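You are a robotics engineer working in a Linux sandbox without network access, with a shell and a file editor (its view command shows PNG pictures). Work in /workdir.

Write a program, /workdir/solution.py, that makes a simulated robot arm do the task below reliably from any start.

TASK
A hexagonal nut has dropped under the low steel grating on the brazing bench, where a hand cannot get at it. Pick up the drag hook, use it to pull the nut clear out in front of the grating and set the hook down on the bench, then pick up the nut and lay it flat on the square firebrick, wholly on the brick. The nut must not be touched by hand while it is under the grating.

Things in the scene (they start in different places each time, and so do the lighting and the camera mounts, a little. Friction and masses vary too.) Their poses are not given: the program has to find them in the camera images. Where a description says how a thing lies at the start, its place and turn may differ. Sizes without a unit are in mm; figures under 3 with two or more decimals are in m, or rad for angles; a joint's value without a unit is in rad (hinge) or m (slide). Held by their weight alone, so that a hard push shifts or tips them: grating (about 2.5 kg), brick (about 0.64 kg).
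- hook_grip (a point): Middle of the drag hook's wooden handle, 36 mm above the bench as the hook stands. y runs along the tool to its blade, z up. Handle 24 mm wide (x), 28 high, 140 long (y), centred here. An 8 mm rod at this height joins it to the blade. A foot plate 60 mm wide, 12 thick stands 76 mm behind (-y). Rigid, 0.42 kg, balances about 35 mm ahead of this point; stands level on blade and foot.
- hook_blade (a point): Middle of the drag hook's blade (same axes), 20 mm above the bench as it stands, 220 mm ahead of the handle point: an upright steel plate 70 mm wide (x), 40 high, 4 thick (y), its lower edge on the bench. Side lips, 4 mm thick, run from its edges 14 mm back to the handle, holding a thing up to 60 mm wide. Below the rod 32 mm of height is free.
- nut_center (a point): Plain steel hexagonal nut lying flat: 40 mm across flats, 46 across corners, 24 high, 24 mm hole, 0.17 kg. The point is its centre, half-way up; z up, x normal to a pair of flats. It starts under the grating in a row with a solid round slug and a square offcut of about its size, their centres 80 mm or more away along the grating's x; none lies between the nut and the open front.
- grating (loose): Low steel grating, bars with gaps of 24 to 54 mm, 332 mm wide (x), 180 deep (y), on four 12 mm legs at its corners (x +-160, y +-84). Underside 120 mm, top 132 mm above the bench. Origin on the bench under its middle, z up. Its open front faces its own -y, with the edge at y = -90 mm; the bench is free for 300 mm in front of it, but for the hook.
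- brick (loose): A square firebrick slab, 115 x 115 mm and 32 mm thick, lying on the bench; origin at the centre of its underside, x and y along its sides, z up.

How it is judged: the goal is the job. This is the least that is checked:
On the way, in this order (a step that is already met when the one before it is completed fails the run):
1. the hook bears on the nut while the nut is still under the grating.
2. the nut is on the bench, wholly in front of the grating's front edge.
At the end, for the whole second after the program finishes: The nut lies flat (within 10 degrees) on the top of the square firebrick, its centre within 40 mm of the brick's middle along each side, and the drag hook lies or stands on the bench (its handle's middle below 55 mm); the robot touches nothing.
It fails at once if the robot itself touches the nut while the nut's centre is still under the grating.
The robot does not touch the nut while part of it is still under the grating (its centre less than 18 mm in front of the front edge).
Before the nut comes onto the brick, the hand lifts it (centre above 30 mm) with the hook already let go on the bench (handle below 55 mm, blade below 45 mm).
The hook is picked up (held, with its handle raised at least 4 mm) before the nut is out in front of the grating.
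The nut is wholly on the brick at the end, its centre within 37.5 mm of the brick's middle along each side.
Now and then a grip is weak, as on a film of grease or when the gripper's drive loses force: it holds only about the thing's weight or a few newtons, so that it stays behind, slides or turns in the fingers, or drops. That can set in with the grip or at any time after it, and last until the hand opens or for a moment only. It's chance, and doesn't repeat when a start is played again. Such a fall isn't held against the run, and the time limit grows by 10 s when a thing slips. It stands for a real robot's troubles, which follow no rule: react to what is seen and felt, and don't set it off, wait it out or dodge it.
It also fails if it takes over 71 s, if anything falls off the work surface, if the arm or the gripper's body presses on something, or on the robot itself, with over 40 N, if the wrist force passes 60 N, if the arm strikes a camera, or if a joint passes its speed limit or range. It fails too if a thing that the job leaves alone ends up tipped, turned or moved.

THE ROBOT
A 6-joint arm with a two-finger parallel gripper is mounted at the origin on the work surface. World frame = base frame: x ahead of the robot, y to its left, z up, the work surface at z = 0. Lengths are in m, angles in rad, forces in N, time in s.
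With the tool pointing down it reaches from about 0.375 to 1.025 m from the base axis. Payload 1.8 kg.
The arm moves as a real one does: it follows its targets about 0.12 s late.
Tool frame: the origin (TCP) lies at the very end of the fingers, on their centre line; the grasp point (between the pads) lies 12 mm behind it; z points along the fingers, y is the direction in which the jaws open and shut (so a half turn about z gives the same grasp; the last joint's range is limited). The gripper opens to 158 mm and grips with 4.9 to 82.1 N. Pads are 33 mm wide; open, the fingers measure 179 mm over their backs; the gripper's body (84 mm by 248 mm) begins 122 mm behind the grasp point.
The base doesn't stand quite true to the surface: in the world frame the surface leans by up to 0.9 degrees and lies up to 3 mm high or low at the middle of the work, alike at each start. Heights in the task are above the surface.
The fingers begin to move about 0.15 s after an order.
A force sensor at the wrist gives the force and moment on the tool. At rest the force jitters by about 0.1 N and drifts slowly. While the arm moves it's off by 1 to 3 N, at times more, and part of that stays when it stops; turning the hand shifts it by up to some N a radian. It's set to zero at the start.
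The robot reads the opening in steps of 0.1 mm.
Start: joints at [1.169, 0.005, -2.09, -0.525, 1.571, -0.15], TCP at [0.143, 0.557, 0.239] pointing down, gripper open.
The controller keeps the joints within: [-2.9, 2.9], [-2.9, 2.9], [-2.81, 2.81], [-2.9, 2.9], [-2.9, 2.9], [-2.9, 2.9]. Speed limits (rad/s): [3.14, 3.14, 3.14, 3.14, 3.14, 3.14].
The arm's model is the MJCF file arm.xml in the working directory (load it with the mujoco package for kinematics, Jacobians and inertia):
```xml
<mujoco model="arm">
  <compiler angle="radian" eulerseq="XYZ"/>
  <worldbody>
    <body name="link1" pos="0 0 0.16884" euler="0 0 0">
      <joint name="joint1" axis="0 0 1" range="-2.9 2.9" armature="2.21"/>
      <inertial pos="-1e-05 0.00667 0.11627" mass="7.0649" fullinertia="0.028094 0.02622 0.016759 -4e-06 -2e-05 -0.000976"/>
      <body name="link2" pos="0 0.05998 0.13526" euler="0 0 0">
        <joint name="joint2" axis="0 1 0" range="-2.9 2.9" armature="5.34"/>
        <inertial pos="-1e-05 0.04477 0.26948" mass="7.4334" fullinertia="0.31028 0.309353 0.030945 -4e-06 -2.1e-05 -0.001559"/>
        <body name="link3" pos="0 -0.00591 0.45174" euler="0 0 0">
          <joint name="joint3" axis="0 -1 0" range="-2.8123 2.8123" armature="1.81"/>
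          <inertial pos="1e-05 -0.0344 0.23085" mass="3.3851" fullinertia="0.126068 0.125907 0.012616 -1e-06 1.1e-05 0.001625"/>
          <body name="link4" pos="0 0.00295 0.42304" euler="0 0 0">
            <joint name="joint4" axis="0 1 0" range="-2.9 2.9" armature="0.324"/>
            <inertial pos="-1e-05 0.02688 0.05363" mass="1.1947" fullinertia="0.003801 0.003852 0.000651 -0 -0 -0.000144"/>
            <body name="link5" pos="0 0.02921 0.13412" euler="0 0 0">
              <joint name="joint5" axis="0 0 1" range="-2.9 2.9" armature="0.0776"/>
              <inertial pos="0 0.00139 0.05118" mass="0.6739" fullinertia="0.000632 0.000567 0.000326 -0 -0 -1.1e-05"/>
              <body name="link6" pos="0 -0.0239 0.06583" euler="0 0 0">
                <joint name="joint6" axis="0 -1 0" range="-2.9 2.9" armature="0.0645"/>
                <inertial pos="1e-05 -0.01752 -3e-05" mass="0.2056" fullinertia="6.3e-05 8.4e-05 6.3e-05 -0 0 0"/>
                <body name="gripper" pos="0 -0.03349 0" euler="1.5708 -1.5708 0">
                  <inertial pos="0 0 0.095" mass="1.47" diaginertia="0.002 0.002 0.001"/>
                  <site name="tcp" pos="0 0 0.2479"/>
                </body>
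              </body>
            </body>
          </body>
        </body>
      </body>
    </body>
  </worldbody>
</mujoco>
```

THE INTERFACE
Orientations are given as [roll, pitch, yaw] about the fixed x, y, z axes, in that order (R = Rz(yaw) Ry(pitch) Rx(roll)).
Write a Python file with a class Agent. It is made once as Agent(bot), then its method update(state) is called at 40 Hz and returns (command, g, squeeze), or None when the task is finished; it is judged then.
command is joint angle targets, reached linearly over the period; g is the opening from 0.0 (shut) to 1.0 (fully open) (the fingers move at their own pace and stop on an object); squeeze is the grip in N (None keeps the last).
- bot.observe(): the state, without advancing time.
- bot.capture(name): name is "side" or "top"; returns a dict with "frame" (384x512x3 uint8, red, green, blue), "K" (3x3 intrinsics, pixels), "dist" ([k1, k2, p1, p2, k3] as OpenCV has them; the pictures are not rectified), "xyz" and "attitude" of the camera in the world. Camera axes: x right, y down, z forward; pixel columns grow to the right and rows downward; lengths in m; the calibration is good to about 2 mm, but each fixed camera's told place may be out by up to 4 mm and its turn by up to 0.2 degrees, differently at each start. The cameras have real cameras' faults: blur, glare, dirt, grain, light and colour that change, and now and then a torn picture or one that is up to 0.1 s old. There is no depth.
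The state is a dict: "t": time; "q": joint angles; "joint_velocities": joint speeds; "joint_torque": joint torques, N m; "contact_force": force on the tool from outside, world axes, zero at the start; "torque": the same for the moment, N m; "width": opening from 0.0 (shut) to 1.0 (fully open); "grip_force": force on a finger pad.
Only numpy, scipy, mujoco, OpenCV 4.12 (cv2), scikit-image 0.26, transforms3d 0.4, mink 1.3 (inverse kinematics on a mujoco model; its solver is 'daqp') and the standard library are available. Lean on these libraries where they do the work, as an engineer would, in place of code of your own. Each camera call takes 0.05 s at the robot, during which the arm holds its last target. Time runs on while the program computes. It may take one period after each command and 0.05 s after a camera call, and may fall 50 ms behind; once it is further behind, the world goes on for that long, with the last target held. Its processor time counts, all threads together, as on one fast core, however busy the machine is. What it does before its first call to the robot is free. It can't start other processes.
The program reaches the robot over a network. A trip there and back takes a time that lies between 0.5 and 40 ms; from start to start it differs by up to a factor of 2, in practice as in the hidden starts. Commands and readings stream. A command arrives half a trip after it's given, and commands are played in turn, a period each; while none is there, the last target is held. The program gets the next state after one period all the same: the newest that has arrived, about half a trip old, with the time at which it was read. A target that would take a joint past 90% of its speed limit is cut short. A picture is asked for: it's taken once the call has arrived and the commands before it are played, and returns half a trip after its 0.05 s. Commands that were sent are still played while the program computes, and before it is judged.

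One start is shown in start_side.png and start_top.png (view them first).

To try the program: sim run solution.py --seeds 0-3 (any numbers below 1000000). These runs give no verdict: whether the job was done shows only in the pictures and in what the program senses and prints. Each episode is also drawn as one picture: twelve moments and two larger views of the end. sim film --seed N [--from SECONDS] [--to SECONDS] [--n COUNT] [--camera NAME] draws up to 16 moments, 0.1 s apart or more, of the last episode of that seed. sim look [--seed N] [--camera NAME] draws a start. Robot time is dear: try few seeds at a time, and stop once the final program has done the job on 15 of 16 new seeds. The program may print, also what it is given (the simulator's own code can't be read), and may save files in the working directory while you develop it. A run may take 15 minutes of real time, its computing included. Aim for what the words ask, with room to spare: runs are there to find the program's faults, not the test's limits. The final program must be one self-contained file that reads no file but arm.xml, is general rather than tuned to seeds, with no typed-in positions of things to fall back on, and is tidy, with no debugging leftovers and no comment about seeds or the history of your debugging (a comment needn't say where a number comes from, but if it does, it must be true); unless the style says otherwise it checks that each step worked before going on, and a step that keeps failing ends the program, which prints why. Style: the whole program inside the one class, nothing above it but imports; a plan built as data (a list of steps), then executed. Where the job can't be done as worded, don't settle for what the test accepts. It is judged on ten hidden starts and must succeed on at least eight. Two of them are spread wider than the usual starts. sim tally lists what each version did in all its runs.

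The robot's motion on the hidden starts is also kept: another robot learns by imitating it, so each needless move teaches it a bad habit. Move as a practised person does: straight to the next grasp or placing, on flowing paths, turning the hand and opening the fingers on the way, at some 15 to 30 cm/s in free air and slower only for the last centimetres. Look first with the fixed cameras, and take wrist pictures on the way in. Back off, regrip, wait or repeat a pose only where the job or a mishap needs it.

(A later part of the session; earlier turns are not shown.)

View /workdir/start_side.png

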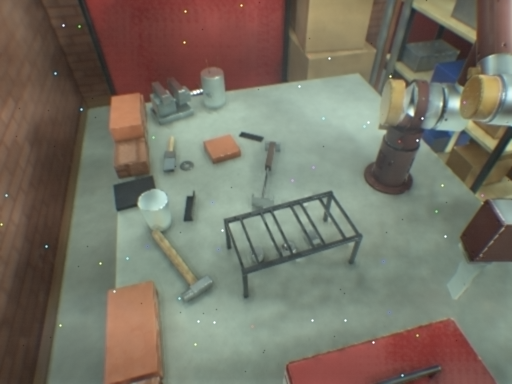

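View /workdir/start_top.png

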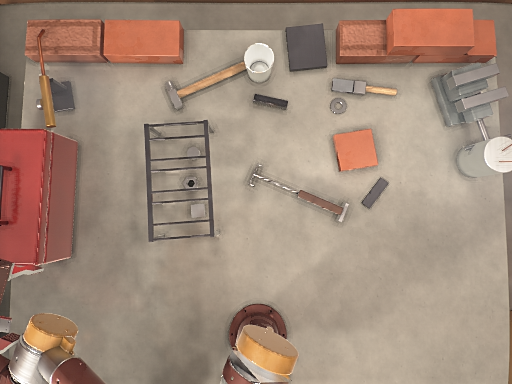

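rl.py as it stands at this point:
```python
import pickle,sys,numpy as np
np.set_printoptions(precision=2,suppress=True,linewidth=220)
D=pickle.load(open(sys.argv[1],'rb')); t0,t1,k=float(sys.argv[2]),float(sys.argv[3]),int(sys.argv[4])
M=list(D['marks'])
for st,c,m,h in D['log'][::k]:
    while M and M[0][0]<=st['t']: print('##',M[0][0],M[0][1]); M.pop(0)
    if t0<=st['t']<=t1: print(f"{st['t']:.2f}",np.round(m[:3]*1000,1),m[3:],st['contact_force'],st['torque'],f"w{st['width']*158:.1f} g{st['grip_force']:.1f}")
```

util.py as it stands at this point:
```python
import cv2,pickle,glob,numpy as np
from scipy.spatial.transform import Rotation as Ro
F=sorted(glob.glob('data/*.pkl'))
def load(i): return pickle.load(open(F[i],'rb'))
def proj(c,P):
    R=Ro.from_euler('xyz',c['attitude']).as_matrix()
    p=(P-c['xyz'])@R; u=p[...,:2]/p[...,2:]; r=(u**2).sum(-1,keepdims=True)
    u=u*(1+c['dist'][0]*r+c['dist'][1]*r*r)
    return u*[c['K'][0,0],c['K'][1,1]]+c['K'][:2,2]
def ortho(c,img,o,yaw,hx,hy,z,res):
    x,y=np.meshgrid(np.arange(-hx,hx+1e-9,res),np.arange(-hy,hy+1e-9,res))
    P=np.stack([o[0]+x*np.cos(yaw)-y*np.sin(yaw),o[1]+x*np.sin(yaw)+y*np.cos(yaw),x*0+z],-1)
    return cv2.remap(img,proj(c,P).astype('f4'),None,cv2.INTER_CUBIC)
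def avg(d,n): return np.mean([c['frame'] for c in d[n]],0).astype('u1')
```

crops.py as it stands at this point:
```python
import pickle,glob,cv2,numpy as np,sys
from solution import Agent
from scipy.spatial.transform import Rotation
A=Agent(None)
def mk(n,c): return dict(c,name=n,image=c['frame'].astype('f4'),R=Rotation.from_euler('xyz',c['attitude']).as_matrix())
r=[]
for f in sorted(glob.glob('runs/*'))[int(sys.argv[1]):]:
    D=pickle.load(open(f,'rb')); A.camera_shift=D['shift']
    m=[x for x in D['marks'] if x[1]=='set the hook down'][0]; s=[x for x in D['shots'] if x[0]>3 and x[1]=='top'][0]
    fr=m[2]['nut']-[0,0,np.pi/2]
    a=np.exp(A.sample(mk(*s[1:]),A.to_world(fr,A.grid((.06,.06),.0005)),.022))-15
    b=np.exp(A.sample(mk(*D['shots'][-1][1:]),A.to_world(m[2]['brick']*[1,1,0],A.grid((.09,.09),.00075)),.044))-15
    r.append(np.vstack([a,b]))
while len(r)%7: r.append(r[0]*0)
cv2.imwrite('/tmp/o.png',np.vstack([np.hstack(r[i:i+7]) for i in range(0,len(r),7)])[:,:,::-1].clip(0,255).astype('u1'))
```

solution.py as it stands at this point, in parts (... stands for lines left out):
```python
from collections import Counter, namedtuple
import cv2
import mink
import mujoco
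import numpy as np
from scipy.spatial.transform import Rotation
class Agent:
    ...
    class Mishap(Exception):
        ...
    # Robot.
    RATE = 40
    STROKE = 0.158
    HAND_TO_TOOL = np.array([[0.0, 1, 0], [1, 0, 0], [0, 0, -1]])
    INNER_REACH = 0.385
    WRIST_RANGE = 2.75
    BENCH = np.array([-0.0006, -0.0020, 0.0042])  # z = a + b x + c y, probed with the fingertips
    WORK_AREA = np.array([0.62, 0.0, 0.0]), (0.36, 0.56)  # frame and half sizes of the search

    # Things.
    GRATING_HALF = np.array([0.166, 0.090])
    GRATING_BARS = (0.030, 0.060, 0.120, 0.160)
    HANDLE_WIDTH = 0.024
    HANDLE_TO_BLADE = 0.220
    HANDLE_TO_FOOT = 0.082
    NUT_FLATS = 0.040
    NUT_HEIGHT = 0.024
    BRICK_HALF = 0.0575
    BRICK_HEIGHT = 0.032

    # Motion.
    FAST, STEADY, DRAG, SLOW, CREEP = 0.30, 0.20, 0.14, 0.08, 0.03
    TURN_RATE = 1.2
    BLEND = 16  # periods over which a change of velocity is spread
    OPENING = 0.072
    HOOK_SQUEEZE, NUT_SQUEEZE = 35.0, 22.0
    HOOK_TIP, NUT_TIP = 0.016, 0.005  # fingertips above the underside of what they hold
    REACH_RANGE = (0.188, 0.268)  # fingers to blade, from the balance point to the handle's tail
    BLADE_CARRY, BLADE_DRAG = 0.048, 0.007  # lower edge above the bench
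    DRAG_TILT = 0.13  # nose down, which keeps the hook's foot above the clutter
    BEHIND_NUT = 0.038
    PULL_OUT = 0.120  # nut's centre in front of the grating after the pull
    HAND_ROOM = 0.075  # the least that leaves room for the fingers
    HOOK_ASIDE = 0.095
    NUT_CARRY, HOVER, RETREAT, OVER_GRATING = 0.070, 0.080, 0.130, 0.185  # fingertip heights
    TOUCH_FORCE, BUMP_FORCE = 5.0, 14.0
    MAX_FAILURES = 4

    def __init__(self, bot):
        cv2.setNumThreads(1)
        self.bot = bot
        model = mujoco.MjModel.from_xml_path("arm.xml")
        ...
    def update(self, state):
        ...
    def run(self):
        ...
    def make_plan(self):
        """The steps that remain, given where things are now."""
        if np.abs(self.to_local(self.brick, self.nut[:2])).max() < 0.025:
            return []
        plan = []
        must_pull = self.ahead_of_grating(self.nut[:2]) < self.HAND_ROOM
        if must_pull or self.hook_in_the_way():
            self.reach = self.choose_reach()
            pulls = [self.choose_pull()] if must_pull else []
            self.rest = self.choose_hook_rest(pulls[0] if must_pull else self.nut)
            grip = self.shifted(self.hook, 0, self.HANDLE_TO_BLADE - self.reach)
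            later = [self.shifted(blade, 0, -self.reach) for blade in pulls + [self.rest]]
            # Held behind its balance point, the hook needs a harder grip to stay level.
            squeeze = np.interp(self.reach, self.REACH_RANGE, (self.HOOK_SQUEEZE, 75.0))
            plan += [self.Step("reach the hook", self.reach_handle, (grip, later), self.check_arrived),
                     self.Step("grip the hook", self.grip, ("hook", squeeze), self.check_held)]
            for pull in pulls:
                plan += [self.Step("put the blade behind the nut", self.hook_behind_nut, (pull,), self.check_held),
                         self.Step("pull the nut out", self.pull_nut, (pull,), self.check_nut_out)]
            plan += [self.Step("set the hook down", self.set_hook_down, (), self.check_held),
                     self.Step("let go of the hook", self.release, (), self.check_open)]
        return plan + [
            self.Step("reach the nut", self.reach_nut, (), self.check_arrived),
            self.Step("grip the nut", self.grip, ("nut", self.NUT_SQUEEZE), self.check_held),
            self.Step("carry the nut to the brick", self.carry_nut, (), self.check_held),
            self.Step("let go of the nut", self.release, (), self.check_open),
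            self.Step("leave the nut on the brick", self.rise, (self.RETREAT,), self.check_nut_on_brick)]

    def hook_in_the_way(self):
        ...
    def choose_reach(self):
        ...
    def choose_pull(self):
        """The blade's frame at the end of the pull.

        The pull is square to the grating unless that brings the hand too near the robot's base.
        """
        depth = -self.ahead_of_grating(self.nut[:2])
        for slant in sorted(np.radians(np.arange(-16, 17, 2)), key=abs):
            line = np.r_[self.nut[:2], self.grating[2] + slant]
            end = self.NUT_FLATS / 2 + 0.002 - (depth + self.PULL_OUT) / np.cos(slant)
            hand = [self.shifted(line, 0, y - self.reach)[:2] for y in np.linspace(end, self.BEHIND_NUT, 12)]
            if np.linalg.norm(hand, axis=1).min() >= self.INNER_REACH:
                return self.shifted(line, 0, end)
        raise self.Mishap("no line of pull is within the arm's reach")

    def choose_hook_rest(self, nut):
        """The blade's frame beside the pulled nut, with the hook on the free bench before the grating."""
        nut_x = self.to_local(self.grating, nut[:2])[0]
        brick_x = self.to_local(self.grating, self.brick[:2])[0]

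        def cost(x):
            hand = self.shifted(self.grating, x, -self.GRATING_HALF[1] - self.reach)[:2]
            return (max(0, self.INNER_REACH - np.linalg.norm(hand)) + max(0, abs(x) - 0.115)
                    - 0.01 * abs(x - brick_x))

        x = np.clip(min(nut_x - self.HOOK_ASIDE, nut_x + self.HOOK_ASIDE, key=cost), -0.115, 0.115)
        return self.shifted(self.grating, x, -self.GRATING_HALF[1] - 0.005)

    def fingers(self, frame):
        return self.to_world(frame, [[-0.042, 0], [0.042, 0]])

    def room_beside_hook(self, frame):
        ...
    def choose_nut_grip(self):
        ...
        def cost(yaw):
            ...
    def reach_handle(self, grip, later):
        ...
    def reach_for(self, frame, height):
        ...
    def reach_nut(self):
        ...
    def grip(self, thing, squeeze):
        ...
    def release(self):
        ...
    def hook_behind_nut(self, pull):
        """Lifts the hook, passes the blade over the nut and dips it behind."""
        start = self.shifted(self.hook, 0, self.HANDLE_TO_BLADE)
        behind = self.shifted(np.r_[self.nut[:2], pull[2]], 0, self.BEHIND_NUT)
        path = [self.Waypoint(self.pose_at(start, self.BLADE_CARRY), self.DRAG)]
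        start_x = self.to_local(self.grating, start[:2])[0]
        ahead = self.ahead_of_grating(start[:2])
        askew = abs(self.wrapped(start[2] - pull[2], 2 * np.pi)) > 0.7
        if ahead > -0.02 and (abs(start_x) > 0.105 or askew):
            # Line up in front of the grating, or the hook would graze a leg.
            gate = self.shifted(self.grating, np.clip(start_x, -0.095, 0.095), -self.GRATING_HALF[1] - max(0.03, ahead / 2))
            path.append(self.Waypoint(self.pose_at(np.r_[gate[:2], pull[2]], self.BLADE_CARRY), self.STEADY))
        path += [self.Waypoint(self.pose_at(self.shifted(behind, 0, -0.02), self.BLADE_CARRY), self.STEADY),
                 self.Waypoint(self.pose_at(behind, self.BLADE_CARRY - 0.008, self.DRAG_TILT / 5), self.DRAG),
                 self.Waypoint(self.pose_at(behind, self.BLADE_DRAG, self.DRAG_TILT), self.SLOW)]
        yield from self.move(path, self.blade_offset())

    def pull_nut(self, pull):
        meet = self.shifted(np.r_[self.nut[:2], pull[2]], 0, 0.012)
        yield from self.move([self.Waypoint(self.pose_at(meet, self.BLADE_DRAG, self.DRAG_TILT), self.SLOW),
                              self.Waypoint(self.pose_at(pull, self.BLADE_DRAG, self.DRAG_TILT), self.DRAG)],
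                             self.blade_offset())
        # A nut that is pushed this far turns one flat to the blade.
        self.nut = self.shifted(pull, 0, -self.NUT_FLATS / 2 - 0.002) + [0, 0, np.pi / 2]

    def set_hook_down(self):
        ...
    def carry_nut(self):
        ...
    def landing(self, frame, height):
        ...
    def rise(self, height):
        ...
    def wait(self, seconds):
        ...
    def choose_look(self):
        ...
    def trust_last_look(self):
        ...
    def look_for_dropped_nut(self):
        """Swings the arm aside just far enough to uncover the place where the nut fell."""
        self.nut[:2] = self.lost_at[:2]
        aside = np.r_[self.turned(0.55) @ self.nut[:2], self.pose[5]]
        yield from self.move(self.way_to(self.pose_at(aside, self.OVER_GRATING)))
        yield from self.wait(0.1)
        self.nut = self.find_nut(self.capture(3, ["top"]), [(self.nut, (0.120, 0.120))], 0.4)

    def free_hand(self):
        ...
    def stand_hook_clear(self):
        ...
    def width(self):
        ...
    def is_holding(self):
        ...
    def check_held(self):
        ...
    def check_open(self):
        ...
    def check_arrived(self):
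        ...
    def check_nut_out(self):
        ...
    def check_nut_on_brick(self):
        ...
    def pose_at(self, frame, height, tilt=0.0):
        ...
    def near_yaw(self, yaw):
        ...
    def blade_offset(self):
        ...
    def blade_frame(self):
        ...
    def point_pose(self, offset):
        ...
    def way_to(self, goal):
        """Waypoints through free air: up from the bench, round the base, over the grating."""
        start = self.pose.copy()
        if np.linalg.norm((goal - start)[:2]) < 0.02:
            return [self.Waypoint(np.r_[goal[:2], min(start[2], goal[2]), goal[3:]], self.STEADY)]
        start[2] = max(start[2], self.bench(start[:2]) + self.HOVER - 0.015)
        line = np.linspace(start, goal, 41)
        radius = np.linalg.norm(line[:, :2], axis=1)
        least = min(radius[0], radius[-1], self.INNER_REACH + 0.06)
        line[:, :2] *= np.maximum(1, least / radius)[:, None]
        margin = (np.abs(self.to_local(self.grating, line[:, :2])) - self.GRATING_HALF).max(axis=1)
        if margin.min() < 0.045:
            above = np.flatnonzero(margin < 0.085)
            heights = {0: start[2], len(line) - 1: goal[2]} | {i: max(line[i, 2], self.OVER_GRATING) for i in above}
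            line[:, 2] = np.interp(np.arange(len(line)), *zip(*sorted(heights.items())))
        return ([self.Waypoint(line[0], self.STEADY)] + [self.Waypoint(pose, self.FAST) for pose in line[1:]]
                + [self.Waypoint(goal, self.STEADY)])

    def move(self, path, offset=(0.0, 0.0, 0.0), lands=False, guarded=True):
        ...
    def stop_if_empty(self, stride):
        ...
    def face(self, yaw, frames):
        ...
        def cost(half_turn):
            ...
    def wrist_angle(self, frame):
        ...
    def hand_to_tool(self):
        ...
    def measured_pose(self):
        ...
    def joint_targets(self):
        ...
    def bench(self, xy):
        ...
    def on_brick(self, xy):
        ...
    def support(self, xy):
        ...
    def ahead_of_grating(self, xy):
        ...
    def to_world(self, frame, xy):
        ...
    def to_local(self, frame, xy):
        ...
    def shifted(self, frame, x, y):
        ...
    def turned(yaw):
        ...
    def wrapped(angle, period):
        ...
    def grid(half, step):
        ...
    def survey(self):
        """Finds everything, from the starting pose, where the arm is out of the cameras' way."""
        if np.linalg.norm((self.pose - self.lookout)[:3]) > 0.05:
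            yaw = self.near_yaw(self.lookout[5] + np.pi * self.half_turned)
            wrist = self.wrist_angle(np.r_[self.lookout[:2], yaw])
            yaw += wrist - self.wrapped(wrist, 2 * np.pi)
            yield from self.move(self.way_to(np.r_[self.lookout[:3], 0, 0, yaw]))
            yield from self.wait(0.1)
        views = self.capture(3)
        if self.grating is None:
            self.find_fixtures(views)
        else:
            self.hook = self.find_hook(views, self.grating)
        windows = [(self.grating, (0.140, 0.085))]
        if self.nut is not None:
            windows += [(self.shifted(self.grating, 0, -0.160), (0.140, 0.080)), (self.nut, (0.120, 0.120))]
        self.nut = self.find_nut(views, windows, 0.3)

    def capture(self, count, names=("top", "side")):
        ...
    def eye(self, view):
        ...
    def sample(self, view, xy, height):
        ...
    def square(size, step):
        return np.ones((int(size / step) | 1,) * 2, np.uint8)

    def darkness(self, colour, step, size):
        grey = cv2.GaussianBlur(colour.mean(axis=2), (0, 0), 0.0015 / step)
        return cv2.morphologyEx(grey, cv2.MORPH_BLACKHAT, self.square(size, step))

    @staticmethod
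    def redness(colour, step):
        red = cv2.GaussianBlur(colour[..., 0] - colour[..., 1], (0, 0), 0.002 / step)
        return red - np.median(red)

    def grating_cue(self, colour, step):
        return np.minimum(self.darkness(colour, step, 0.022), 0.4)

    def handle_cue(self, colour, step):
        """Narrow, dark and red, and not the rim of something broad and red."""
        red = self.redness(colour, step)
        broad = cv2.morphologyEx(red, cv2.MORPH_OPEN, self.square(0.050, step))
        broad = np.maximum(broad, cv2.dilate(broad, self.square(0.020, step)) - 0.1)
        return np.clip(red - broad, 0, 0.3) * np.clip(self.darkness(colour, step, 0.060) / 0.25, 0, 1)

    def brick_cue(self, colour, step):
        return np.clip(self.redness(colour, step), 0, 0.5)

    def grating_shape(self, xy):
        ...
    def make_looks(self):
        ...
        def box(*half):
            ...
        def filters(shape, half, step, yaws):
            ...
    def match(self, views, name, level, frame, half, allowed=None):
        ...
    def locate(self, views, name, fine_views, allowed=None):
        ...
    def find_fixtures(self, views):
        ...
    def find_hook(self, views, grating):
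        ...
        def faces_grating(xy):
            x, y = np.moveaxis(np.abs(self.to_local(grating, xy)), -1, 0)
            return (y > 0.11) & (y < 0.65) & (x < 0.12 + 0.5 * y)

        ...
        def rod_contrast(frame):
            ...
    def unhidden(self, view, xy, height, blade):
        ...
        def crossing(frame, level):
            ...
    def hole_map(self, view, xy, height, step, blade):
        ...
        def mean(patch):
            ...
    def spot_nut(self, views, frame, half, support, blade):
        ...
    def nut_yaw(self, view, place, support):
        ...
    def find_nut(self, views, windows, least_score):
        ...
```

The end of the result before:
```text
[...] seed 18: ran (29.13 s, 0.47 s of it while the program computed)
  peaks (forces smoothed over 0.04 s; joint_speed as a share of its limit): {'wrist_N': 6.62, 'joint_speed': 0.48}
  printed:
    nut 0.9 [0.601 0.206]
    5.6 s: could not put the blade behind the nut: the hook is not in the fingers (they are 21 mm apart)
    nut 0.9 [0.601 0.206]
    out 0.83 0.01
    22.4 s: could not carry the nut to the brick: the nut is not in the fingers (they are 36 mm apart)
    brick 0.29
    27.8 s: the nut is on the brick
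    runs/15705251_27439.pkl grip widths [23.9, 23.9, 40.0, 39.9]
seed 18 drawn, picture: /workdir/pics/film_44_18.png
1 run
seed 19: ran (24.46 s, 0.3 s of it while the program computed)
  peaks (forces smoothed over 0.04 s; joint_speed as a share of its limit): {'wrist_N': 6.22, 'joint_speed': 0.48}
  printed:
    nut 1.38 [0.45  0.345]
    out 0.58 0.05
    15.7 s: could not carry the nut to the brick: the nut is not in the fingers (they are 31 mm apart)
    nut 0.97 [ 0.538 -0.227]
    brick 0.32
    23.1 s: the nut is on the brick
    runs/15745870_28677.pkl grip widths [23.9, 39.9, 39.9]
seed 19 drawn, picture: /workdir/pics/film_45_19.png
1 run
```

```bash
cd /workdir; sed -i 's/if margin.min() < 0.045:/if margin.min() < 0.070:/' solution.py
cat > inj2.sh <<'E'
#!/bin/bash
# seed step condition duration extra_mm
cat solution.py dev_tail.py > inj_$1.py
cat >> inj_$1.py <<EOF
_B2=Agent
class Agent(_B2):
    t0=None
    def update(s,st):
        r=super().update(st)
        if r and s.t0 is None and s.marks and s.marks[-1][1]=="$2" and ($3): s.t0=st['t']
        if r and s.t0 and st['t']<s.t0+$4 and s.held:
            return (r[0],((.024 if s.held=='hook' else .040)+$5/1000)/.158,r[2])
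        return r
EOF
sim run inj_$1.py --seeds $1
E
chmod +x inj2.sh; python fuzz.py 0 & python fuzz.py 1 &
./inj2.sh 20 "put the blade behind the nut" "s.to_local(s.grating,s.blade_frame()[:2])[1]>s.to_local(s.grating,s.nut[:2])[1]-.02" 0.2 2
./inj2.sh 21 "put the blade behind the nut" "s.ahead_of_grating(s.blade_frame()[:2])<.0" 0.04 1
./inj2.sh 22 "carry the nut to the brick" "np.linalg.norm(s.pose[:2]-s.brick[:2])<.085" 0.2 2; wait
```

```text
12 [0 0 0 0 9 9 9] False [ 0.432  0.179 -0.086] [ 0.031 -0.285] 0.38452978889322464 [-0.09  -0.031] 0.0 s: could not find the things: no line of pull is within the arm's reach
0.0 s: could n
25 [16.675  0.     1.5    1.919  0.396  0.076  0.004] False [ 0.414  0.36  -0.175] [ 0.185 -0.251] -0.22700411610904292 [-0.    -0.041] 16.7 s: the nut is on the brick
80 [0 0 0 0 9 9 9] False [0.418 0.151 0.008] [ 0.097 -0.267] 0.506855731527645 [-0.09  -0.032] 0.0 s: could not find the things: no line of pull is within the arm's reach
0.0 s: could n
84 [0.    0.    0.    0.    0.365 0.039 0.004] [17.725  0.     1.71   2.707  9.     9.     9.   ]
90 [15.3    0.     1.114  1.229  0.372  0.039  0.022] [18.1    0.     1.727  2.704  0.525  0.082  0.032]
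seed 20: ran (41.85 s, 0.6 s of it while the program computed)
  peaks (forces smoothed over 0.04 s; joint_speed as a share of its limit): {'wrist_N': 6.85, 'joint_speed': 0.45}
  printed:
    nut 1.61 [0.483 0.296]
    7.3 s: could not put the blade behind the nut: the hook is not in the fingers (they are 19 mm apart)
    nut 1.05 [0.481 0.294]
    out 0.14 1.26
    out 0.06 1.21
    18.0 s: could not pull the nut out: the nut is not to be seen in the hook
    nut 1.8 [0.482 0.295]
    out 0.61 0.05
    brick 0.3
    40.5 s: the nut is on the brick
    runs/15824913_29819.pkl grip widths [23.9, 23.8, 23.9, 39.9]
seed 20 drawn, picture: /workdir/pics/film_46_20.png
1 run
seed 21: ran (17.95 s, 0.27 s of it while the program computed)
  peaks (forces smoothed over 0.04 s; joint_speed as a share of its limit): {'wrist_N': 16.98, 'joint_speed': 0.48}
  printed:
    nut 0.75 [0.634 0.261]
    out 0.89 0.01
    brick 0.32
    16.6 s: the nut is on the brick
    runs/15856549_31589.pkl grip widths [23.9, 39.9]
seed 21 drawn, picture: /workdir/pics/film_47_21.png
1 run
seed 22: ran (26.31 s, 0.27 s of it while the program computed)
  peaks (forces smoothed over 0.04 s; joint_speed as a share of its limit): {'wrist_N': 6.36, 'joint_speed': 0.45}
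  printed:
    nut 1.7 [0.471 0.176]
    out 0.57 0.04
    14.0 s: could not carry the nut to the brick: the nut is not in the fingers (they are 33 mm apart)
    17.7 s: could not carry the nut to the brick: the nut is not in the fingers (they are 35 mm apart)
    nut 1.06 [ 0.409 -0.304]
    brick 0.23
    25.0 s: the nut is on the brick
    runs/15909720_32499.pkl grip widths [23.9, 40.0, 40.0, 39.9]
seed 22 drawn, picture: /workdir/pics/film_48_22.png
1 run
```

```bash
cd /workdir; python rl.py runs/15856549_31589.pkl 4.6 11.3 4 | cut -c1-120; python rl.py runs/15909720_32499.pkl 13.3 14.4 2; python rl.py runs/15909720_32499.pkl 17 18 3|grep -v '##'
```

View /workdir/pics/film_48_22.png

```text
## 0.0 reach the hook
## 4.1 grip the hook
## 4.55 put the blade behind the nut
4.67 [547.  -60.2  14.3] [-0.   -0.    0.04] [ 0.32 -0.04  0.59] [-0.08  0.07 -0.03] w23.9 g35.0
4.78 [547.  -60.2  14.3] [-0.   -0.    0.03] [ 1.31 -0.41 -1.61] [-0.17 -0.21 -0.02] w23.9 g35.0
4.88 [543.3 -59.1  16.5] [0.   0.01 0.03] [-1.67  1.06 -7.03] [-0.03  0.21 -0.01] w23.9 g35.0
4.97 [543.4 -59.2  28.4] [0.   0.01 0.04] [ 0.69  0.4  -3.75] [-0.13 -0.08 -0.  ] w23.9 g35.0
5.08 [542.3 -58.5  41.2] [0.   0.01 0.04] [-0.61  1.52 -3.51] [0.03 0.12 0.  ] w23.9 g35.0
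5.17 [544.9 -58.6  52.5] [-0.    0.01  0.03] [-1.07 -2.65 -3.96] [-0.52  0.21 -0.02] w23.9 g35.0
5.28 [553.5 -48.5  59. ] [0.   0.   0.04] [-0.56 -0.4  -6.  ] [-0.15  0.01 -0.01] w23.9 g35.0
5.38 [566.1 -33.2  63.6] [-0.   -0.    0.04] [ 0.31  0.31 -1.41] [-0.18  0.03  0.01] w23.9 g35.0
5.47 [578.5 -16.2  64.7] [ 0.   -0.    0.05] [ 1.3   2.1  -2.43] [-0.1   0.01  0.  ] w23.9 g35.0
5.58 [588.9   0.8  63.9] [ 0.   -0.    0.06] [-3.11  1.81 -1.35] [ 0.01  0.28 -0.  ] w24.3 g0.5
5.67 [599.9  17.3  63.5] [ 0.   -0.    0.07] [ 0.01  0.92 -4.35] [-0.02  0.17 -0.07] w23.9 g35.0
5.78 [611.6  33.8  63.6] [ 0.   -0.    0.08] [ 3.59 -1.31 -5.56] [-0.01 -0.01 -0.  ] w23.9 g35.0
5.88 [623.   50.2  63.7] [ 0.   -0.    0.08] [ 0.93 -1.27 -4.63] [-0.04  0.01 -0.01] w23.9 g35.0
5.97 [634.   66.7  63.4] [ 0.   -0.    0.09] [-1.52 -0.87 -4.97] [-0.03 -0.01 -0.01] w23.9 g35.0
6.08 [643.7  83.2  63.3] [ 0.  -0.   0.1] [-1.17  0.92 -3.28] [ 0.05 -0.11 -0.01] w23.9 g35.0
6.17 [649.   97.5  62.3] [-0.01 -0.    0.1 ] [-1.23  2.13 -4.41] [ 0.1  -0.13  0.  ] w23.9 g35.0
6.28 [648.6 108.1  59.3] [-0.03  0.    0.1 ] [-0.52  0.68 -3.37] [ 0.24 -0.04  0.01] w23.9 g35.0
6.38 [646.  112.4  54.6] [-0.05  0.01  0.11] [-0.85  1.35 -5.79] [ 0.22  0.13 -0.01] w23.9 g35.0
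6.47 [646.8 113.3  51.7] [-0.08  0.01  0.1 ] [ 0.15 -0.23 -4.54] [ 0.19  0.04 -0.  ] w23.9 g35.0
6.58 [648.4 114.4  49.7] [-0.1  0.   0.1] [ 0.88  0.96 -4.47] [ 0.27 -0.02  0.  ] w23.9 g35.0
6.67 [648.4 115.8  47.2] [-0.12  0.    0.11] [-1.11 -0.73 -1.92] [0.63 0.31 0.04] w23.9 g35.0
## 6.775 pull the nut out
6.78 [649.6 116.6  47.3] [-0.12 -0.    0.11] [-0.9   0.14 -0.87] [0.77 0.38 0.11] w23.9 g35.0
6.88 [649.5 116.3  46.9] [-0.13 -0.    0.1 ] [-0.49  0.61 -1.27] [0.93 0.36 0.05] w23.9 g35.0
6.97 [649.9 116.   47.2] [-0.13 -0.    0.1 ] [-0.55  0.77 -1.55] [0.95 0.31 0.03] w23.9 g35.0
7.08 [650.2 115.7  47.4] [-0.13 -0.    0.11] [-0.54  0.66 -2.26] [ 1.    0.19 -0.06] w23.9 g35.0
7.17 [651.5 111.4  47.7] [-0.13 -0.    0.11] [-0.05  2.47 -2.44] [ 0.96  0.25 -0.01] w23.9 g35.0
7.28 [653.6 101.4  48.3] [-0.13 -0.    0.11] [ 1.13 -0.95 -3.6 ] [0.65 0.09 0.  ] w23.9 g35.0
7.38 [653.3  92.3  47. ] [-0.13 -0.    0.11] [ 0.6   0.32 -0.93] [ 1.25  0.2  -0.04] w23.9 g35.0
7.47 [654.   79.3  46.4] [-0.13 -0.    0.11] [-0.47  2.24 -1.11] [ 1.16  0.22 -0.01] w23.9 g35.0
7.58 [655.2  64.9  46.1] [-0.13 -0.    0.1 ] [ 1.45  1.88 -0.51] [ 1.16  0.16 -0.05] w23.9 g35.0
7.67 [656.   50.3  45.8] [-0.13  0.    0.1 ] [ 0.69  1.62 -0.72] [ 1.12  0.18 -0.03] w23.9 g35.0
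7.78 [657.5  35.7  46.2] [-0.13  0.    0.1 ] [-0.13  0.48 -1.34] [ 0.9   0.12 -0.02] w23.9 g35.0
7.88 [658.8  21.3  46.7] [-0.13  0.    0.1 ] [-0.44  0.9  -2.53] [0.7  0.17 0.02] w23.9 g35.0
7.97 [660.2   7.1  47. ] [-0.13  0.    0.1 ] [ 1.13  0.9  -2.85] [ 0.53  0.05 -0.  ] w23.9 g35.0
8.07 [660.8  -5.8  46.1] [-0.13  0.    0.1 ] [ 0.09  0.13 -4.25] [ 0.86  0.11 -0.02] w23.9 g35.0
8.18 [661.1 -18.4  44.9] [-0.13  0.    0.1 ] [ 1.18  1.55 -0.23] [ 1.23  0.17 -0.04] w23.9 g35.0
8.28 [662.5 -32.4  44.5] [-0.13  0.    0.11] [ 0.79  1.16 -2.39] [ 1.16  0.17 -0.  ] w23.9 g35.0
8.38 [664.9 -47.1  45.1] [-0.13  0.    0.1 ] [ 1.55 -0.09 -3.63] [0.88 0.09 0.  ] w23.9 g35.0
8.47 [666.8 -61.2  45.2] [-0.13  0.    0.1 ] [-0.89 -0.59 -2.76] [ 0.83  0.11 -0.02] w23.9 g35.0
8.57 [668.4 -74.9  45.1] [-0.13  0.    0.1 ] [ 1.2   0.24 -2.61] [ 0.77  0.12 -0.01] w23.9 g35.0
8.68 [669.8 -87.   45.4] [-0.13  0.    0.1 ] [ 0.71 -0.95 -4.11] [ 0.54  0.09 -0.01] w23.9 g35.0
8.78 [670.5 -92.9  45.4] [-0.13  0.    0.1 ] [ 0.01 -0.53 -4.08] [ 0.47  0.07 -0.01] w23.9 g35.0
## 8.8 set the hook down
8.93 [670.7 -93.3  45.4] [-0.13  0.    0.1 ] [ 0.14  0.02 -3.76] [ 0.46  0.03 -0.02] w23.9 g35.0
9.03 [670.8 -93.2  45.3] [-0.13  0.    0.11] [ 0.06 -0.54 -4.38] [ 0.31  0.08 -0.01] w23.9 g35.0
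9.12 [671.7 -91.5  45.2] [-0.12 -0.    0.11] [ 1.05  0.71 -4.41] [ 0.36 -0.1   0.02] w23.9 g35.0
9.22 [669.6 -90.1  46.5] [-0.09  0.    0.11] [-0.56  1.3  -6.03] [ 0.26  0.16 -0.01] w23.9 g35.0
9.32 [670.2 -88.7  53. ] [-0.06  0.    0.11] [ 0.59  0.25 -2.98] [ 0.1  -0.06 -0.01] w23.9 g35.0
9.43 [668.8 -86.2  59.1] [-0.03 -0.    0.1 ] [ 0.75 -1.38 -6.09] [-0.12  0.02 -0.  ] w23.9 g35.0
9.53 [661.6 -79.1  63.7] [-0.01 -0.01  0.1 ] [ 4.62 -0.24 -1.15] [-0.14 -0.38 -0.01] w23.9 g35.0
9.62 [641.7 -70.6  59.5] [-0.   0.   0.1] [ 0.36 -0.69 -4.99] [-0.26  0.15 -0.01] w23.9 g35.0
9.72 [624.9 -59.   57.7] [0.   0.01 0.1 ] [ 0.56  1.2  -4.9 ] [ 0.02  0.01 -0.01] w23.9 g35.0
9.82 [609.6 -48.2  57.2] [-0.   0.   0.1] [ 2.52 -0.12 -4.49] [-0.09 -0.02  0.  ] w23.9 g35.0
9.93 [593.3 -36.6  55.6] [0.  0.  0.1] [ 1.13 -0.72 -5.55] [0.02 0.08 0.  ] w23.9 g35.0
10.03 [579.7 -26.6  52.9] [-0.   0.   0.1] [-0.34  1.44 -4.55] [ 0.07  0.19 -0.01] w23.9 g35.0
10.12 [571.7 -20.6  47.4] [-0.  -0.   0.1] [-2.43  0.42 -3.44] [ 0.12  0.38 -0.01] w23.9 g35.0
10.22 [571.  -18.9  40. ] [-0.   -0.01  0.1 ] [ 0.22 -1.27 -3.95] [ 0.07 -0.04 -0.01] w23.9 g35.0
10.32 [569.3 -18.   30.9] [-0.  -0.   0.1] [ 0.31 -0.17 -4.51] [ 0.01  0.01 -0.01] w23.9 g35.0
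10.43 [570.3 -17.8  27.2] [-0.   -0.01  0.1 ] [-0.9   0.74  2.27] [-0.47  0.39 -0.14] w23.9 g35.0
## 10.45 let go of the hook
10.53 [573.4 -17.9  27.2] [-0.01 -0.01  0.1 ] [-3.14 -0.33 15.71] [-0.28  1.72 -0.03] w23.9 g35.1
10.62 [572.9 -16.9  26.9] [-0.   -0.01  0.1 ] [1.49 0.74 1.63] [ 0.03 -0.12 -0.  ] w26.0 g0.0
10.72 [571.1 -16.8  25.4] [-0.   -0.01  0.1 ] [-1.21 -0.94 -0.77] [-0.12  0.14 -0.01] w49.3 g0.0
## 10.775 reach the nut
10.82 [572.1 -16.9  26.5] [-0.   -0.01  0.1 ] [-0.06 -0.19  0.28] [-0.02  0.01 -0.01] w68.7 g0.0
10.93 [571.3 -17.2  26.3] [-0.   -0.01  0.1 ] [-0.    0.01 -0.44] [-0.06 -0.01 -0.  ] w71.7 g0.0
11.03 [569.8 -17.   28.7] [-0.   -0.01  0.1 ] [-0.55  0.47 -1.76] [-0.02  0.01 -0.01] w72.0 g0.0
11.12 [568.3 -17.   37.7] [-0.  -0.   0.1] [-0.17 -0.85 -2.43] [-0.06  0.13 -0.  ] w72.0 g0.0
11.22 [573.6 -14.4  53. ] [-0.01 -0.01  0.07] [-1.62 -1.5  -0.22] [-0.22  0.13  0.  ] w72.0 g0.0
## 12.4 grip the nut
## 12.775 carry the nut to the brick
## 15.5 let go of the nut
## 15.75 leave the nut on the brick
## 0.0 reach the hook
## 4.325 grip the hook
## 4.775 put the blade behind the nut
## 6.9 pull the nut out
## 8.875 set the hook down
## 10.95 let go of the hook
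## 11.275 reach the nut
## 12.975 grip the nut
13.32 [450.4 -10.    4. ] [ 0.   -0.   -0.62] [-0.46  0.02  2.48] [-0.08  0.12  0.01] w40.0 g22.0
## 13.35 carry the nut to the brick
13.38 [450.4 -10.    4. ] [ 0.   -0.   -0.62] [-1.17  0.04  3.64] [0.01 0.3  0.03] w40.0 g22.0
13.43 [450.4 -10.    4. ] [ 0.   -0.   -0.62] [-1.18  0.1   3.85] [-0.01  0.38  0.01] w40.0 g22.0
13.47 [450.4  -9.9   3.9] [ 0.   -0.   -0.62] [-0.16 -0.23  1.22] [-0.03  0.04  0.01] w40.0 g14.7
13.53 [450.3  -9.9   3.9] [ 0.   -0.   -0.62] [ 0.4  -0.2   0.05] [-0.07 -0.11  0.  ] w40.0 g10.4
13.57 [450.   -9.8   3.9] [ 0.   -0.   -0.62] [ 0.47  0.08 -1.65] [-0.03 -0.1   0.01] w40.0 g9.9
13.62 [448.9  -9.9   5. ] [-0.    0.   -0.62] [-0.34 -0.26 -2.49] [-0.09  0.01  0.01] w40.0 g9.9
13.68 [448.1  -9.4   8.2] [-0.    0.   -0.62] [ 0.83  0.21 -2.27] [-0.02 -0.    0.02] w40.0 g9.9
13.72 [447.8  -9.4  13.2] [-0.    0.   -0.62] [-0.09  0.66 -1.19] [-0.06 -0.04  0.01] w40.0 g9.9
13.78 [447.4  -9.4  19.1] [-0.    0.   -0.62] [ 0.44  1.97 -1.95] [-0.1  -0.07  0.01] w39.8 g9.8
13.82 [446.8  -9.1  25.6] [-0.    0.   -0.62] [-0.69  1.84 -0.15] [-0.03 -0.02  0.01] w19.9 g0.0
13.88 [445.8  -9.   31.9] [-0.    0.   -0.62] [-0.36  2.83  0.25] [0.12 0.01 0.01] w6.9 g0.0
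13.93 [445.2 -10.7  37.6] [-0.    0.   -0.62] [-0.15  0.29  0.42] [-0.05  0.07 -0.  ] w2.4 g0.0
13.97 [445.6 -12.3  42.4] [-0.    0.   -0.62] [ 0.53 -0.92  0.92] [-0.1  -0.02  0.01] w3.6 g0.0
14.03 [446.1 -13.3  45.6] [-0.    0.   -0.62] [-0.41 -0.29  1.02] [-0.06 -0.    0.02] w13.6 g0.0
14.07 [446.3 -14.1  46.8] [-0.    0.   -0.62] [-0.17 -0.39  0.19] [-0.07 -0.02  0.01] w26.8 g0.0
14.12 [446.1 -14.7  46.9] [-0.    0.   -0.62] [-0.18 -0.12 -0.2 ] [-0.07 -0.01  0.01] w41.3 g0.0
14.18 [446.2 -15.2  47. ] [-0.    0.   -0.62] [-0.44  0.13 -0.18] [-0.04  0.    0.01] w56.1 g0.0
## 14.2 reach the nut
14.22 [446.6 -15.7  47.1] [-0.    0.   -0.62] [-0.86 -0.05 -0.24] [-0.05 -0.    0.01] w66.4 g0.0
14.28 [447.  -16.2  47.3] [-0.    0.   -0.62] [-0.32 -0.1  -0.47] [-0.05  0.    0.  ] w70.0 g0.0
14.32 [447.4 -16.6  47.5] [-0.    0.   -0.62] [-0.11  0.03 -0.58] [-0.06 -0.    0.01] w71.3 g0.0
14.38 [447.8 -16.7  47.7] [-0.    0.   -0.62] [-0.38 -0.44 -0.61] [-0.06 -0.    0.01] w71.8 g0.0
## 15.1 grip the nut
## 15.475 carry the nut to the brick
## 19.625 reach the nut
## 21.6333 grip the nut
## 22.0083 carry the nut to the brick
## 23.8583 let go of the nut
## 24.1083 leave the nut on the brick
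17.05 [ 420.2 -267.5   66.3] [ 0.    0.   -0.61] [ 0.73 -0.88 -0.44] [-0.05  0.    0.  ] w40.0 g22.0
17.12 [ 417.9 -289.8   66.1] [ 0.    0.   -0.61] [-0.22 -0.61 -1.92] [-0.04  0.01 -0.  ] w40.0 g22.0
17.20 [ 415.7 -312.    65.9] [ 0.    0.   -0.61] [ 0.48 -0.47 -0.53] [-0.04  0.    0.  ] w40.0 g22.0
17.27 [ 413.5 -334.3   65.7] [ 0.    0.   -0.61] [-1.02 -0.17 -1.46] [-0.05 -0.   -0.  ] w40.0 g22.0
17.35 [ 411.4 -356.7   65.7] [ 0.    0.   -0.61] [ 1.56 -0.07 -1.53] [-0.03  0.02  0.01] w41.3 g0.0
17.43 [ 409.7 -379.3   65.9] [-0.   -0.   -0.61] [-1.76  0.21 -1.68] [-0.11  0.01  0.  ] w41.8 g0.0
17.50 [ 407.8 -399.3   64.7] [-0.   -0.   -0.62] [-1.14 -1.93 -0.33] [-0.22  0.03  0.01] w41.9 g0.0
17.57 [ 406.2 -413.1   60.8] [-0.   -0.   -0.62] [ 0.15 -1.58  0.35] [-0.26 -0.01  0.01] w29.8 g0.0
17.65 [ 403.  -418.2   53.2] [ 0.    0.01 -0.62] [ 0.94 -1.25 -2.35] [-0.18 -0.   -0.  ] w10.1 g0.0
17.73 [ 401.4 -420.7   50.1] [ 0.    0.01 -0.62] [ 0.21 -0.57 -2.54] [-0.01  0.06  0.01] w5.6 g0.0
17.80 [ 402.9 -425.4   52.5] [ 0.    0.01 -0.62] [ 0.51 -0.77  1.1 ] [-0.13 -0.03  0.01] w22.0 g0.0
17.88 [ 403.6 -427.7   53.9] [ 0.    0.   -0.62] [-0.1  -0.66  0.69] [-0.11 -0.03  0.01] w43.3 g0.0
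17.95 [ 403.2 -428.    53.7] [ 0.    0.   -0.62] [-0.87  0.04 -0.18] [-0.03  0.02  0.01] w63.8 g0.0
```

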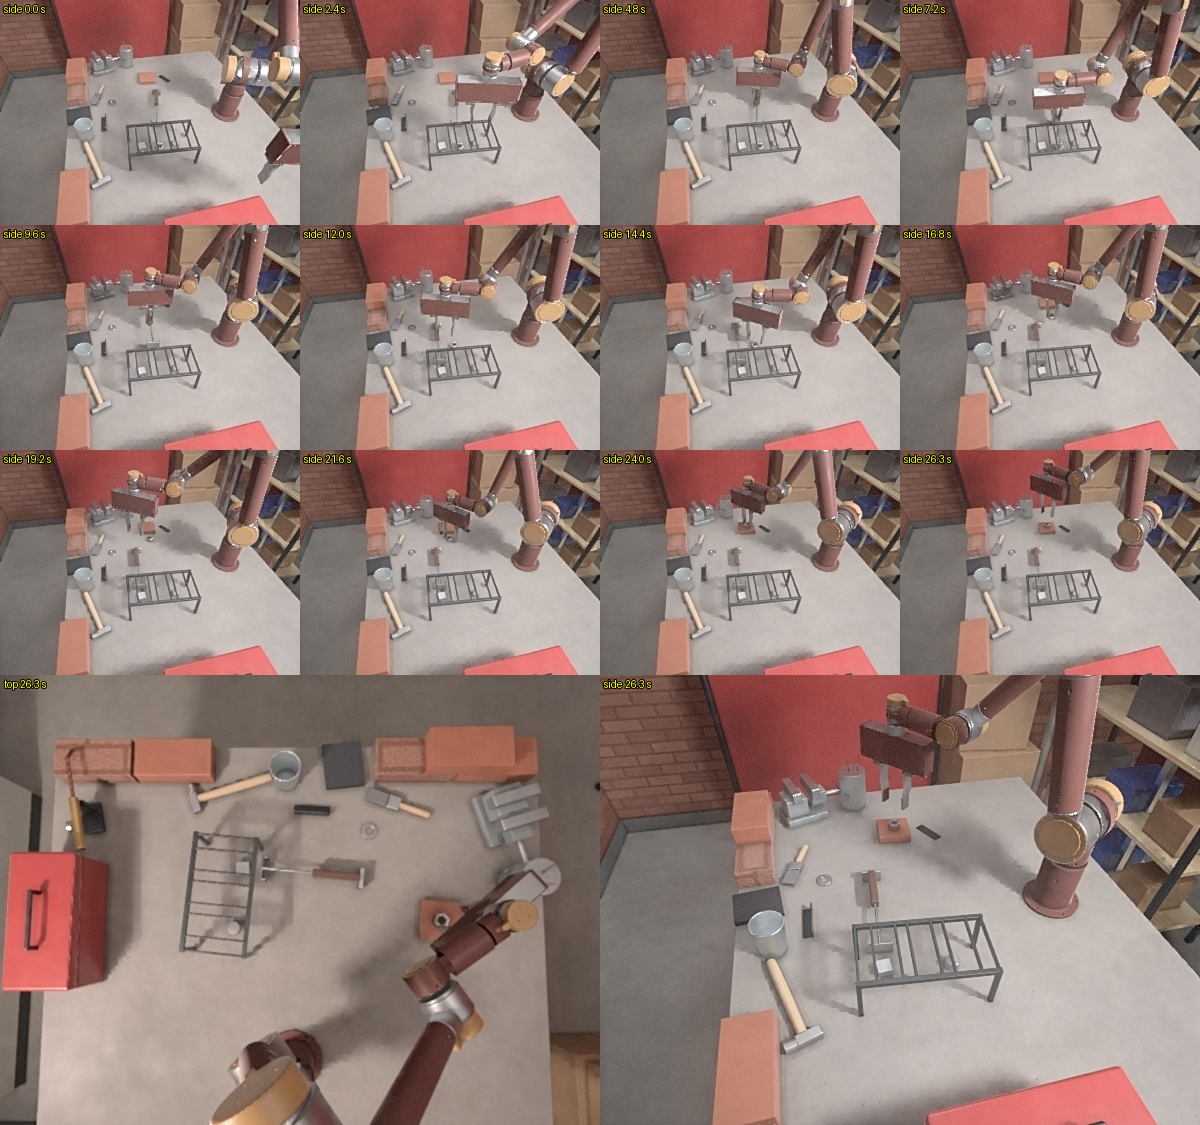

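```bash
cd /workdir; python - <<'E'
s=open('solution.py').read()
def rep(a,b):
    global s
    assert s.count(a)==1,(s.count(a),a); s=s.replace(a,b)
def sub(a,z,b):
    global s
    i=s.index(a); j=s.index(z,i); s=s[:i]+b+s[j:]
sub("        for slant in sorted","    def choose_hook_rest",'''        options = []
        for slant in np.radians(np.arange(-20, 21, 2)):
            line = np.r_[self.nut[:2], self.grating[2] + slant]
            end = self.NUT_IN_HOOK - (depth + self.PULL_OUT) / np.cos(slant)
            hand = self.to_world(line, [[0, y - self.reach] for y in np.linspace(end, self.BEHIND_NUT, 12)])
            shortfall = max(0, self.INNER_REACH - np.linalg.norm(hand, axis=1).min())
            options.append((shortfall, abs(slant), self.shifted(line, 0, end)))
        shortfall, _, pull = min(options, key=lambda option: option[:2])
        if shortfall > 0.03:
            raise self.Mishap("no line of pull is within the arm's reach")
        return pull

''')
rep("-self.NUT_FLATS / 2 - 0.002)","-self.NUT_IN_HOOK)")
rep("    NUT_FLATS = 0.040\n","    NUT_IN_HOOK = 0.022  # from the blade's middle to the centre of a nut with a flat against it\n")
rep('''        x = np.clip(min(nut_x - self.HOOK_ASIDE, nut_x + self.HOOK_ASIDE, key=cost), -0.115, 0.115)
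        return self.shifted(self.grating, x, -self.GRATING_HALF[1] - 0.005)''','''        x = min(nut_x - self.HOOK_ASIDE, nut_x + self.HOOK_ASIDE, key=cost)
        near_leg = abs(x) > self.BETWEEN_LEGS
        return self.shifted(self.grating, x, -self.GRATING_HALF[1] - (0.020 if near_leg else 0.005))''')
rep("max(0, abs(x) - 0.115)","0.5 * max(0, abs(x) - self.BETWEEN_LEGS)")
rep("abs(start_x) > 0.105","abs(start_x) > self.BETWEEN_LEGS")
rep("    HOOK_ASIDE = 0.095\n","    HOOK_ASIDE = 0.095\n    BETWEEN_LEGS = 0.106  # the blade clears the grating's legs within this of the middle\n")
rep("[(self.nut, (0.120, 0.120))], 0.4","[(self.nut, (0.150, 0.150))], 0.4")
rep("(self.nut, (0.120, 0.120))]\n","(self.nut, (0.200, 0.200))]\n")
rep("(0.36, 0.56)","(0.36, 0.60)")
open('solution.py','w').write(s)
E
python fuzz.py 1 & python fuzz.py 2 & python - <<'E'
from util import *
from solution import Agent
class Bot:
    def capture(s,n): s.k+=1; return s.d[n][s.k%3]
b=Bot(); A=Agent(b); rows=[]
for i in (12,18,1,15):
    b.d=load(i); b.k=0; vs=A.capture(3); xy=A.to_world(A.WORK_AREA[0],A.grid((.36,.45),.005)); r=[]
    for v in vs:
        c=A.sample(v,xy,.046); r+=[np.exp(c)-15,np.dstack([A.handle_cue(c,.005)*800]*3)]
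    rows.append(np.hstack(r))
cv2.imwrite('/tmp/o.png',cv2.resize(np.vstack([np.hstack(rows[:2]),np.hstack(rows[2:])]),None,fx=1.7,fy=1.7).clip(0,255).astype('u1')[:,:,::-1])
E
wait
```

View /tmp/o.png

```text
87 [15.125  0.     1.076  1.503  0.371  0.039  0.018] [17.75   0.     1.82   2.752  0.54   0.082  0.036]
84 [15.25   0.     1.028  1.321  0.365  0.039  0.018] [17.725  0.     1.71   2.707  0.496  0.082  0.035]
```

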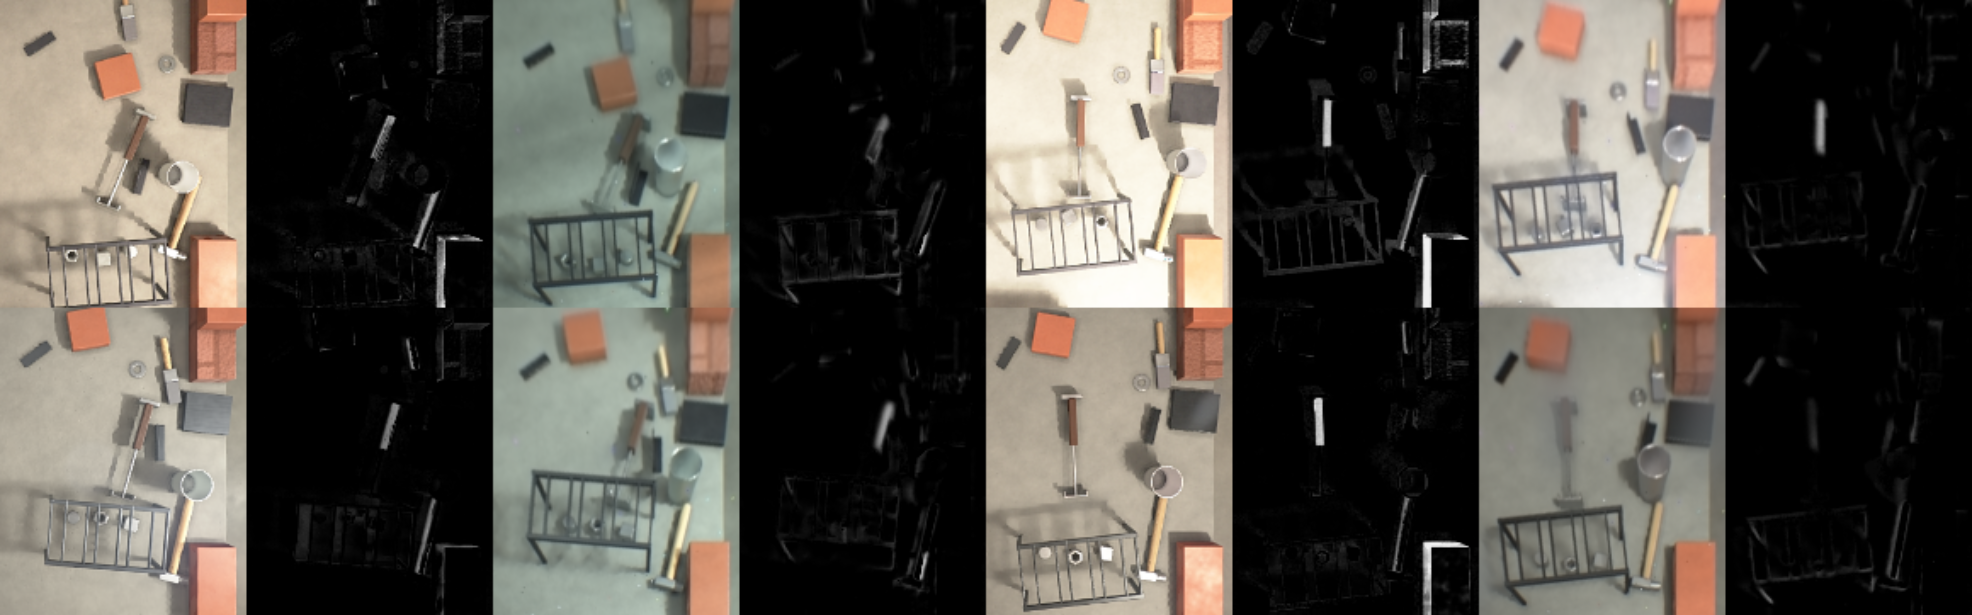

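```bash
cd /workdir; python - <<'E'
s=open('solution.py').read()
def rep(a,b):
    global s
    assert s.count(a)==1,(s.count(a),a); s=s.replace(a,b)
rep('''    def redness(colour, step):
        red = cv2.GaussianBlur(colour[..., 0] - colour[..., 1], (0, 0), 0.002 / step)
        return red - np.median(red)
''','''    def tint(colour, step, channel):
        """How much more of this channel than of the next there is than on the bench."""
        excess = cv2.GaussianBlur(colour[..., channel] - colour[..., channel + 1], (0, 0), max(0.002 / step, 0.6))
        return excess - np.median(excess)
''')
rep('''"""Narrow, dark and red, and not the rim of something broad and red."""
        red = self.redness(colour, step)
''','''"""Narrow, dark and red: not yellow like pale wood, nor the rim of something broad and red."""
        red, yellow = self.tint(colour, step, 0), self.tint(colour, step, 1)
''')
rep("np.clip(red - broad, 0, 0.3) * np.clip(self.darkness(colour, step, 0.060) / 0.25, 0, 1)","np.clip(red - broad - 0.5 * np.maximum(yellow, 0), 0, 0.2) * dark")
rep("        return np.clip(red - broad","        dark = np.minimum(self.darkness(colour, step, 0.060) / 0.25, 1)\n        return np.clip(red - broad")
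rep("self.redness(colour, step), 0, 0.5","self.tint(colour, step, 0), 0, 0.5")
rep("(y < 0.65) & (x < 0.12 + 0.5 * y)","(y < 0.60) & (x < np.minimum(0.12 + 0.5 * y, 0.30))")
open('solution.py','w').write(s)
E
cat > t5.py <<'E'
from util import *
from solution import Agent
np.set_printoptions(precision=3,suppress=True,linewidth=200)
class Bot:
    def capture(s,n): s.k+=1; return s.d[n][s.k%3]
class T(Agent):
    def match(s,views,name,level,frame,half,allowed=None):
        f=super().match(views,name,level,frame,half,allowed)
        look=s.looks[name]; step,bank=look[level]; xy=s.to_world(frame,s.grid(half,step))
        cue=np.mean([look['cue'](s.sample(v,xy,look['height']),step) for v in views],0)
        R=np.max([cv2.filter2D(cue,-1,k,borderType=cv2.BORDER_REPLICATE) for _,k in bank],0)
        if allowed: R=R*allowed(xy)
        if level=='coarse': s.txt+=f" {name} {R.max():.2f}/{R[np.linalg.norm(xy-f[:2],axis=-1)>.09].max():.2f}"
        else: s.txt+=f" ({R.max():.2f})"
        return f
b=Bot(); A=T(b)
for i in range(len(F)):
    b.d=load(i); b.k=0; A.txt=''; A.find_fixtures(A.capture(3)); print(i,A.hook,A.txt)
E
python t5.py
```

```text
0 [ 0.477 -0.165  0.017]  grating 0.20/0.10 (0.24) (0.17) brick 0.26/0.13 (0.32) hook 0.12/0.03 (0.15)
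1 [ 0.679 -0.103  0.279]  grating 0.14/0.09 (0.17) (0.19) brick 0.29/0.13 (0.37) hook 0.10/0.02 (0.11)
2 [ 0.5   -0.185 -0.332]  grating 0.18/0.11 (0.19) (0.21) brick 0.25/0.15 (0.33) hook 0.10/0.03 (0.13)
3 [ 0.58 -0.07 -0.14]  grating 0.19/0.11 (0.25) (0.25) brick 0.27/0.15 (0.33) hook 0.14/0.05 (0.17)
4 [ 0.495 -0.062  0.175]  grating 0.19/0.10 (0.18) (0.27) brick 0.18/0.09 (0.26) hook 0.10/0.03 (0.12)
5 [ 0.633 -0.049 -0.157]  grating 0.19/0.09 (0.15) (0.25) brick 0.26/0.15 (0.33) hook 0.10/0.04 (0.12)
6 [ 0.494 -0.221  0.262]  grating 0.24/0.13 (0.29) (0.24) brick 0.27/0.15 (0.35) hook 0.07/0.03 (0.10)
7 [ 0.565 -0.06  -0.297]  grating 0.20/0.11 (0.23) (0.24) brick 0.28/0.11 (0.36) hook 0.14/0.04 (0.17)
8 [ 0.474 -0.046  0.227]  grating 0.17/0.09 (0.16) (0.25) brick 0.18/0.11 (0.17) hook 0.14/0.04 (0.16)
9 [ 0.517 -0.141  0.332]  grating 0.20/0.10 (0.25) (0.20) brick 0.24/0.13 (0.31) hook 0.12/0.04 (0.16)
10 [ 0.575 -0.047  0.175]  grating 0.14/0.08 (0.25) (0.11) brick 0.28/0.13 (0.38) hook 0.11/0.03 (0.16)
11 [ 0.522 -0.238 -0.262]  grating 0.09/0.06 (0.11) (0.17) brick 0.17/0.11 (0.13) hook 0.08/0.03 (0.07)
12 [ 0.659 -0.053  0.419]  grating 0.19/0.11 (0.24) (0.26) brick 0.26/0.13 (0.33) hook 0.06/0.02 (0.09)
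13 [ 0.484 -0.113  0.314]  grating 0.14/0.07 (0.13) (0.23) brick 0.24/0.14 (0.29) hook 0.12/0.02 (0.15)
14 [ 0.662 -0.135 -0.035]  grating 0.17/0.10 (0.19) (0.27) brick 0.28/0.15 (0.35) hook 0.08/0.02 (0.11)
15 [ 0.513 -0.115 -0.052]  grating 0.21/0.13 (0.20) (0.27) brick 0.29/0.13 (0.39) hook 0.09/0.03 (0.16)
16 [ 0.521 -0.081  0.524]  grating 0.16/0.10 (0.21) (0.26) brick 0.27/0.12 (0.33) hook 0.12/0.03 (0.15)
17 [ 0.505 -0.22  -0.367]  grating 0.20/0.10 (0.29) (0.18) brick 0.26/0.14 (0.31) hook 0.09/0.03 (0.11)
18 [ 0.537 -0.087  0.   ]  grating 0.19/0.11 (0.23) (0.24) brick 0.20/0.09 (0.22) hook 0.13/0.08 (0.16)
19 [ 0.396 -0.203 -0.262]  grating 0.17/0.09 (0.21) (0.22) brick 0.28/0.15 (0.34) hook 0.10/0.03 (0.13)
20 [ 0.497 -0.057  0.14 ]  grating 0.15/0.08 (0.13) (0.22) brick 0.28/0.14 (0.36) hook 0.14/0.03 (0.16)
21 [ 0.548 -0.092  0.035]  grating 0.11/0.06 (0.22) (0.19) brick 0.29/0.17 (0.37) hook 0.13/0.03 (0.16)
22 [ 0.396 -0.183 -0.244]  grating 0.19/0.11 (0.22) (0.25) brick 0.25/0.15 (0.31) hook 0.09/0.03 (0.11)
23 [ 0.464 -0.197 -0.297]  grating 0.16/0.09 (0.16) (0.22) brick 0.30/0.15 (0.37) hook 0.11/0.04 (0.15)
```

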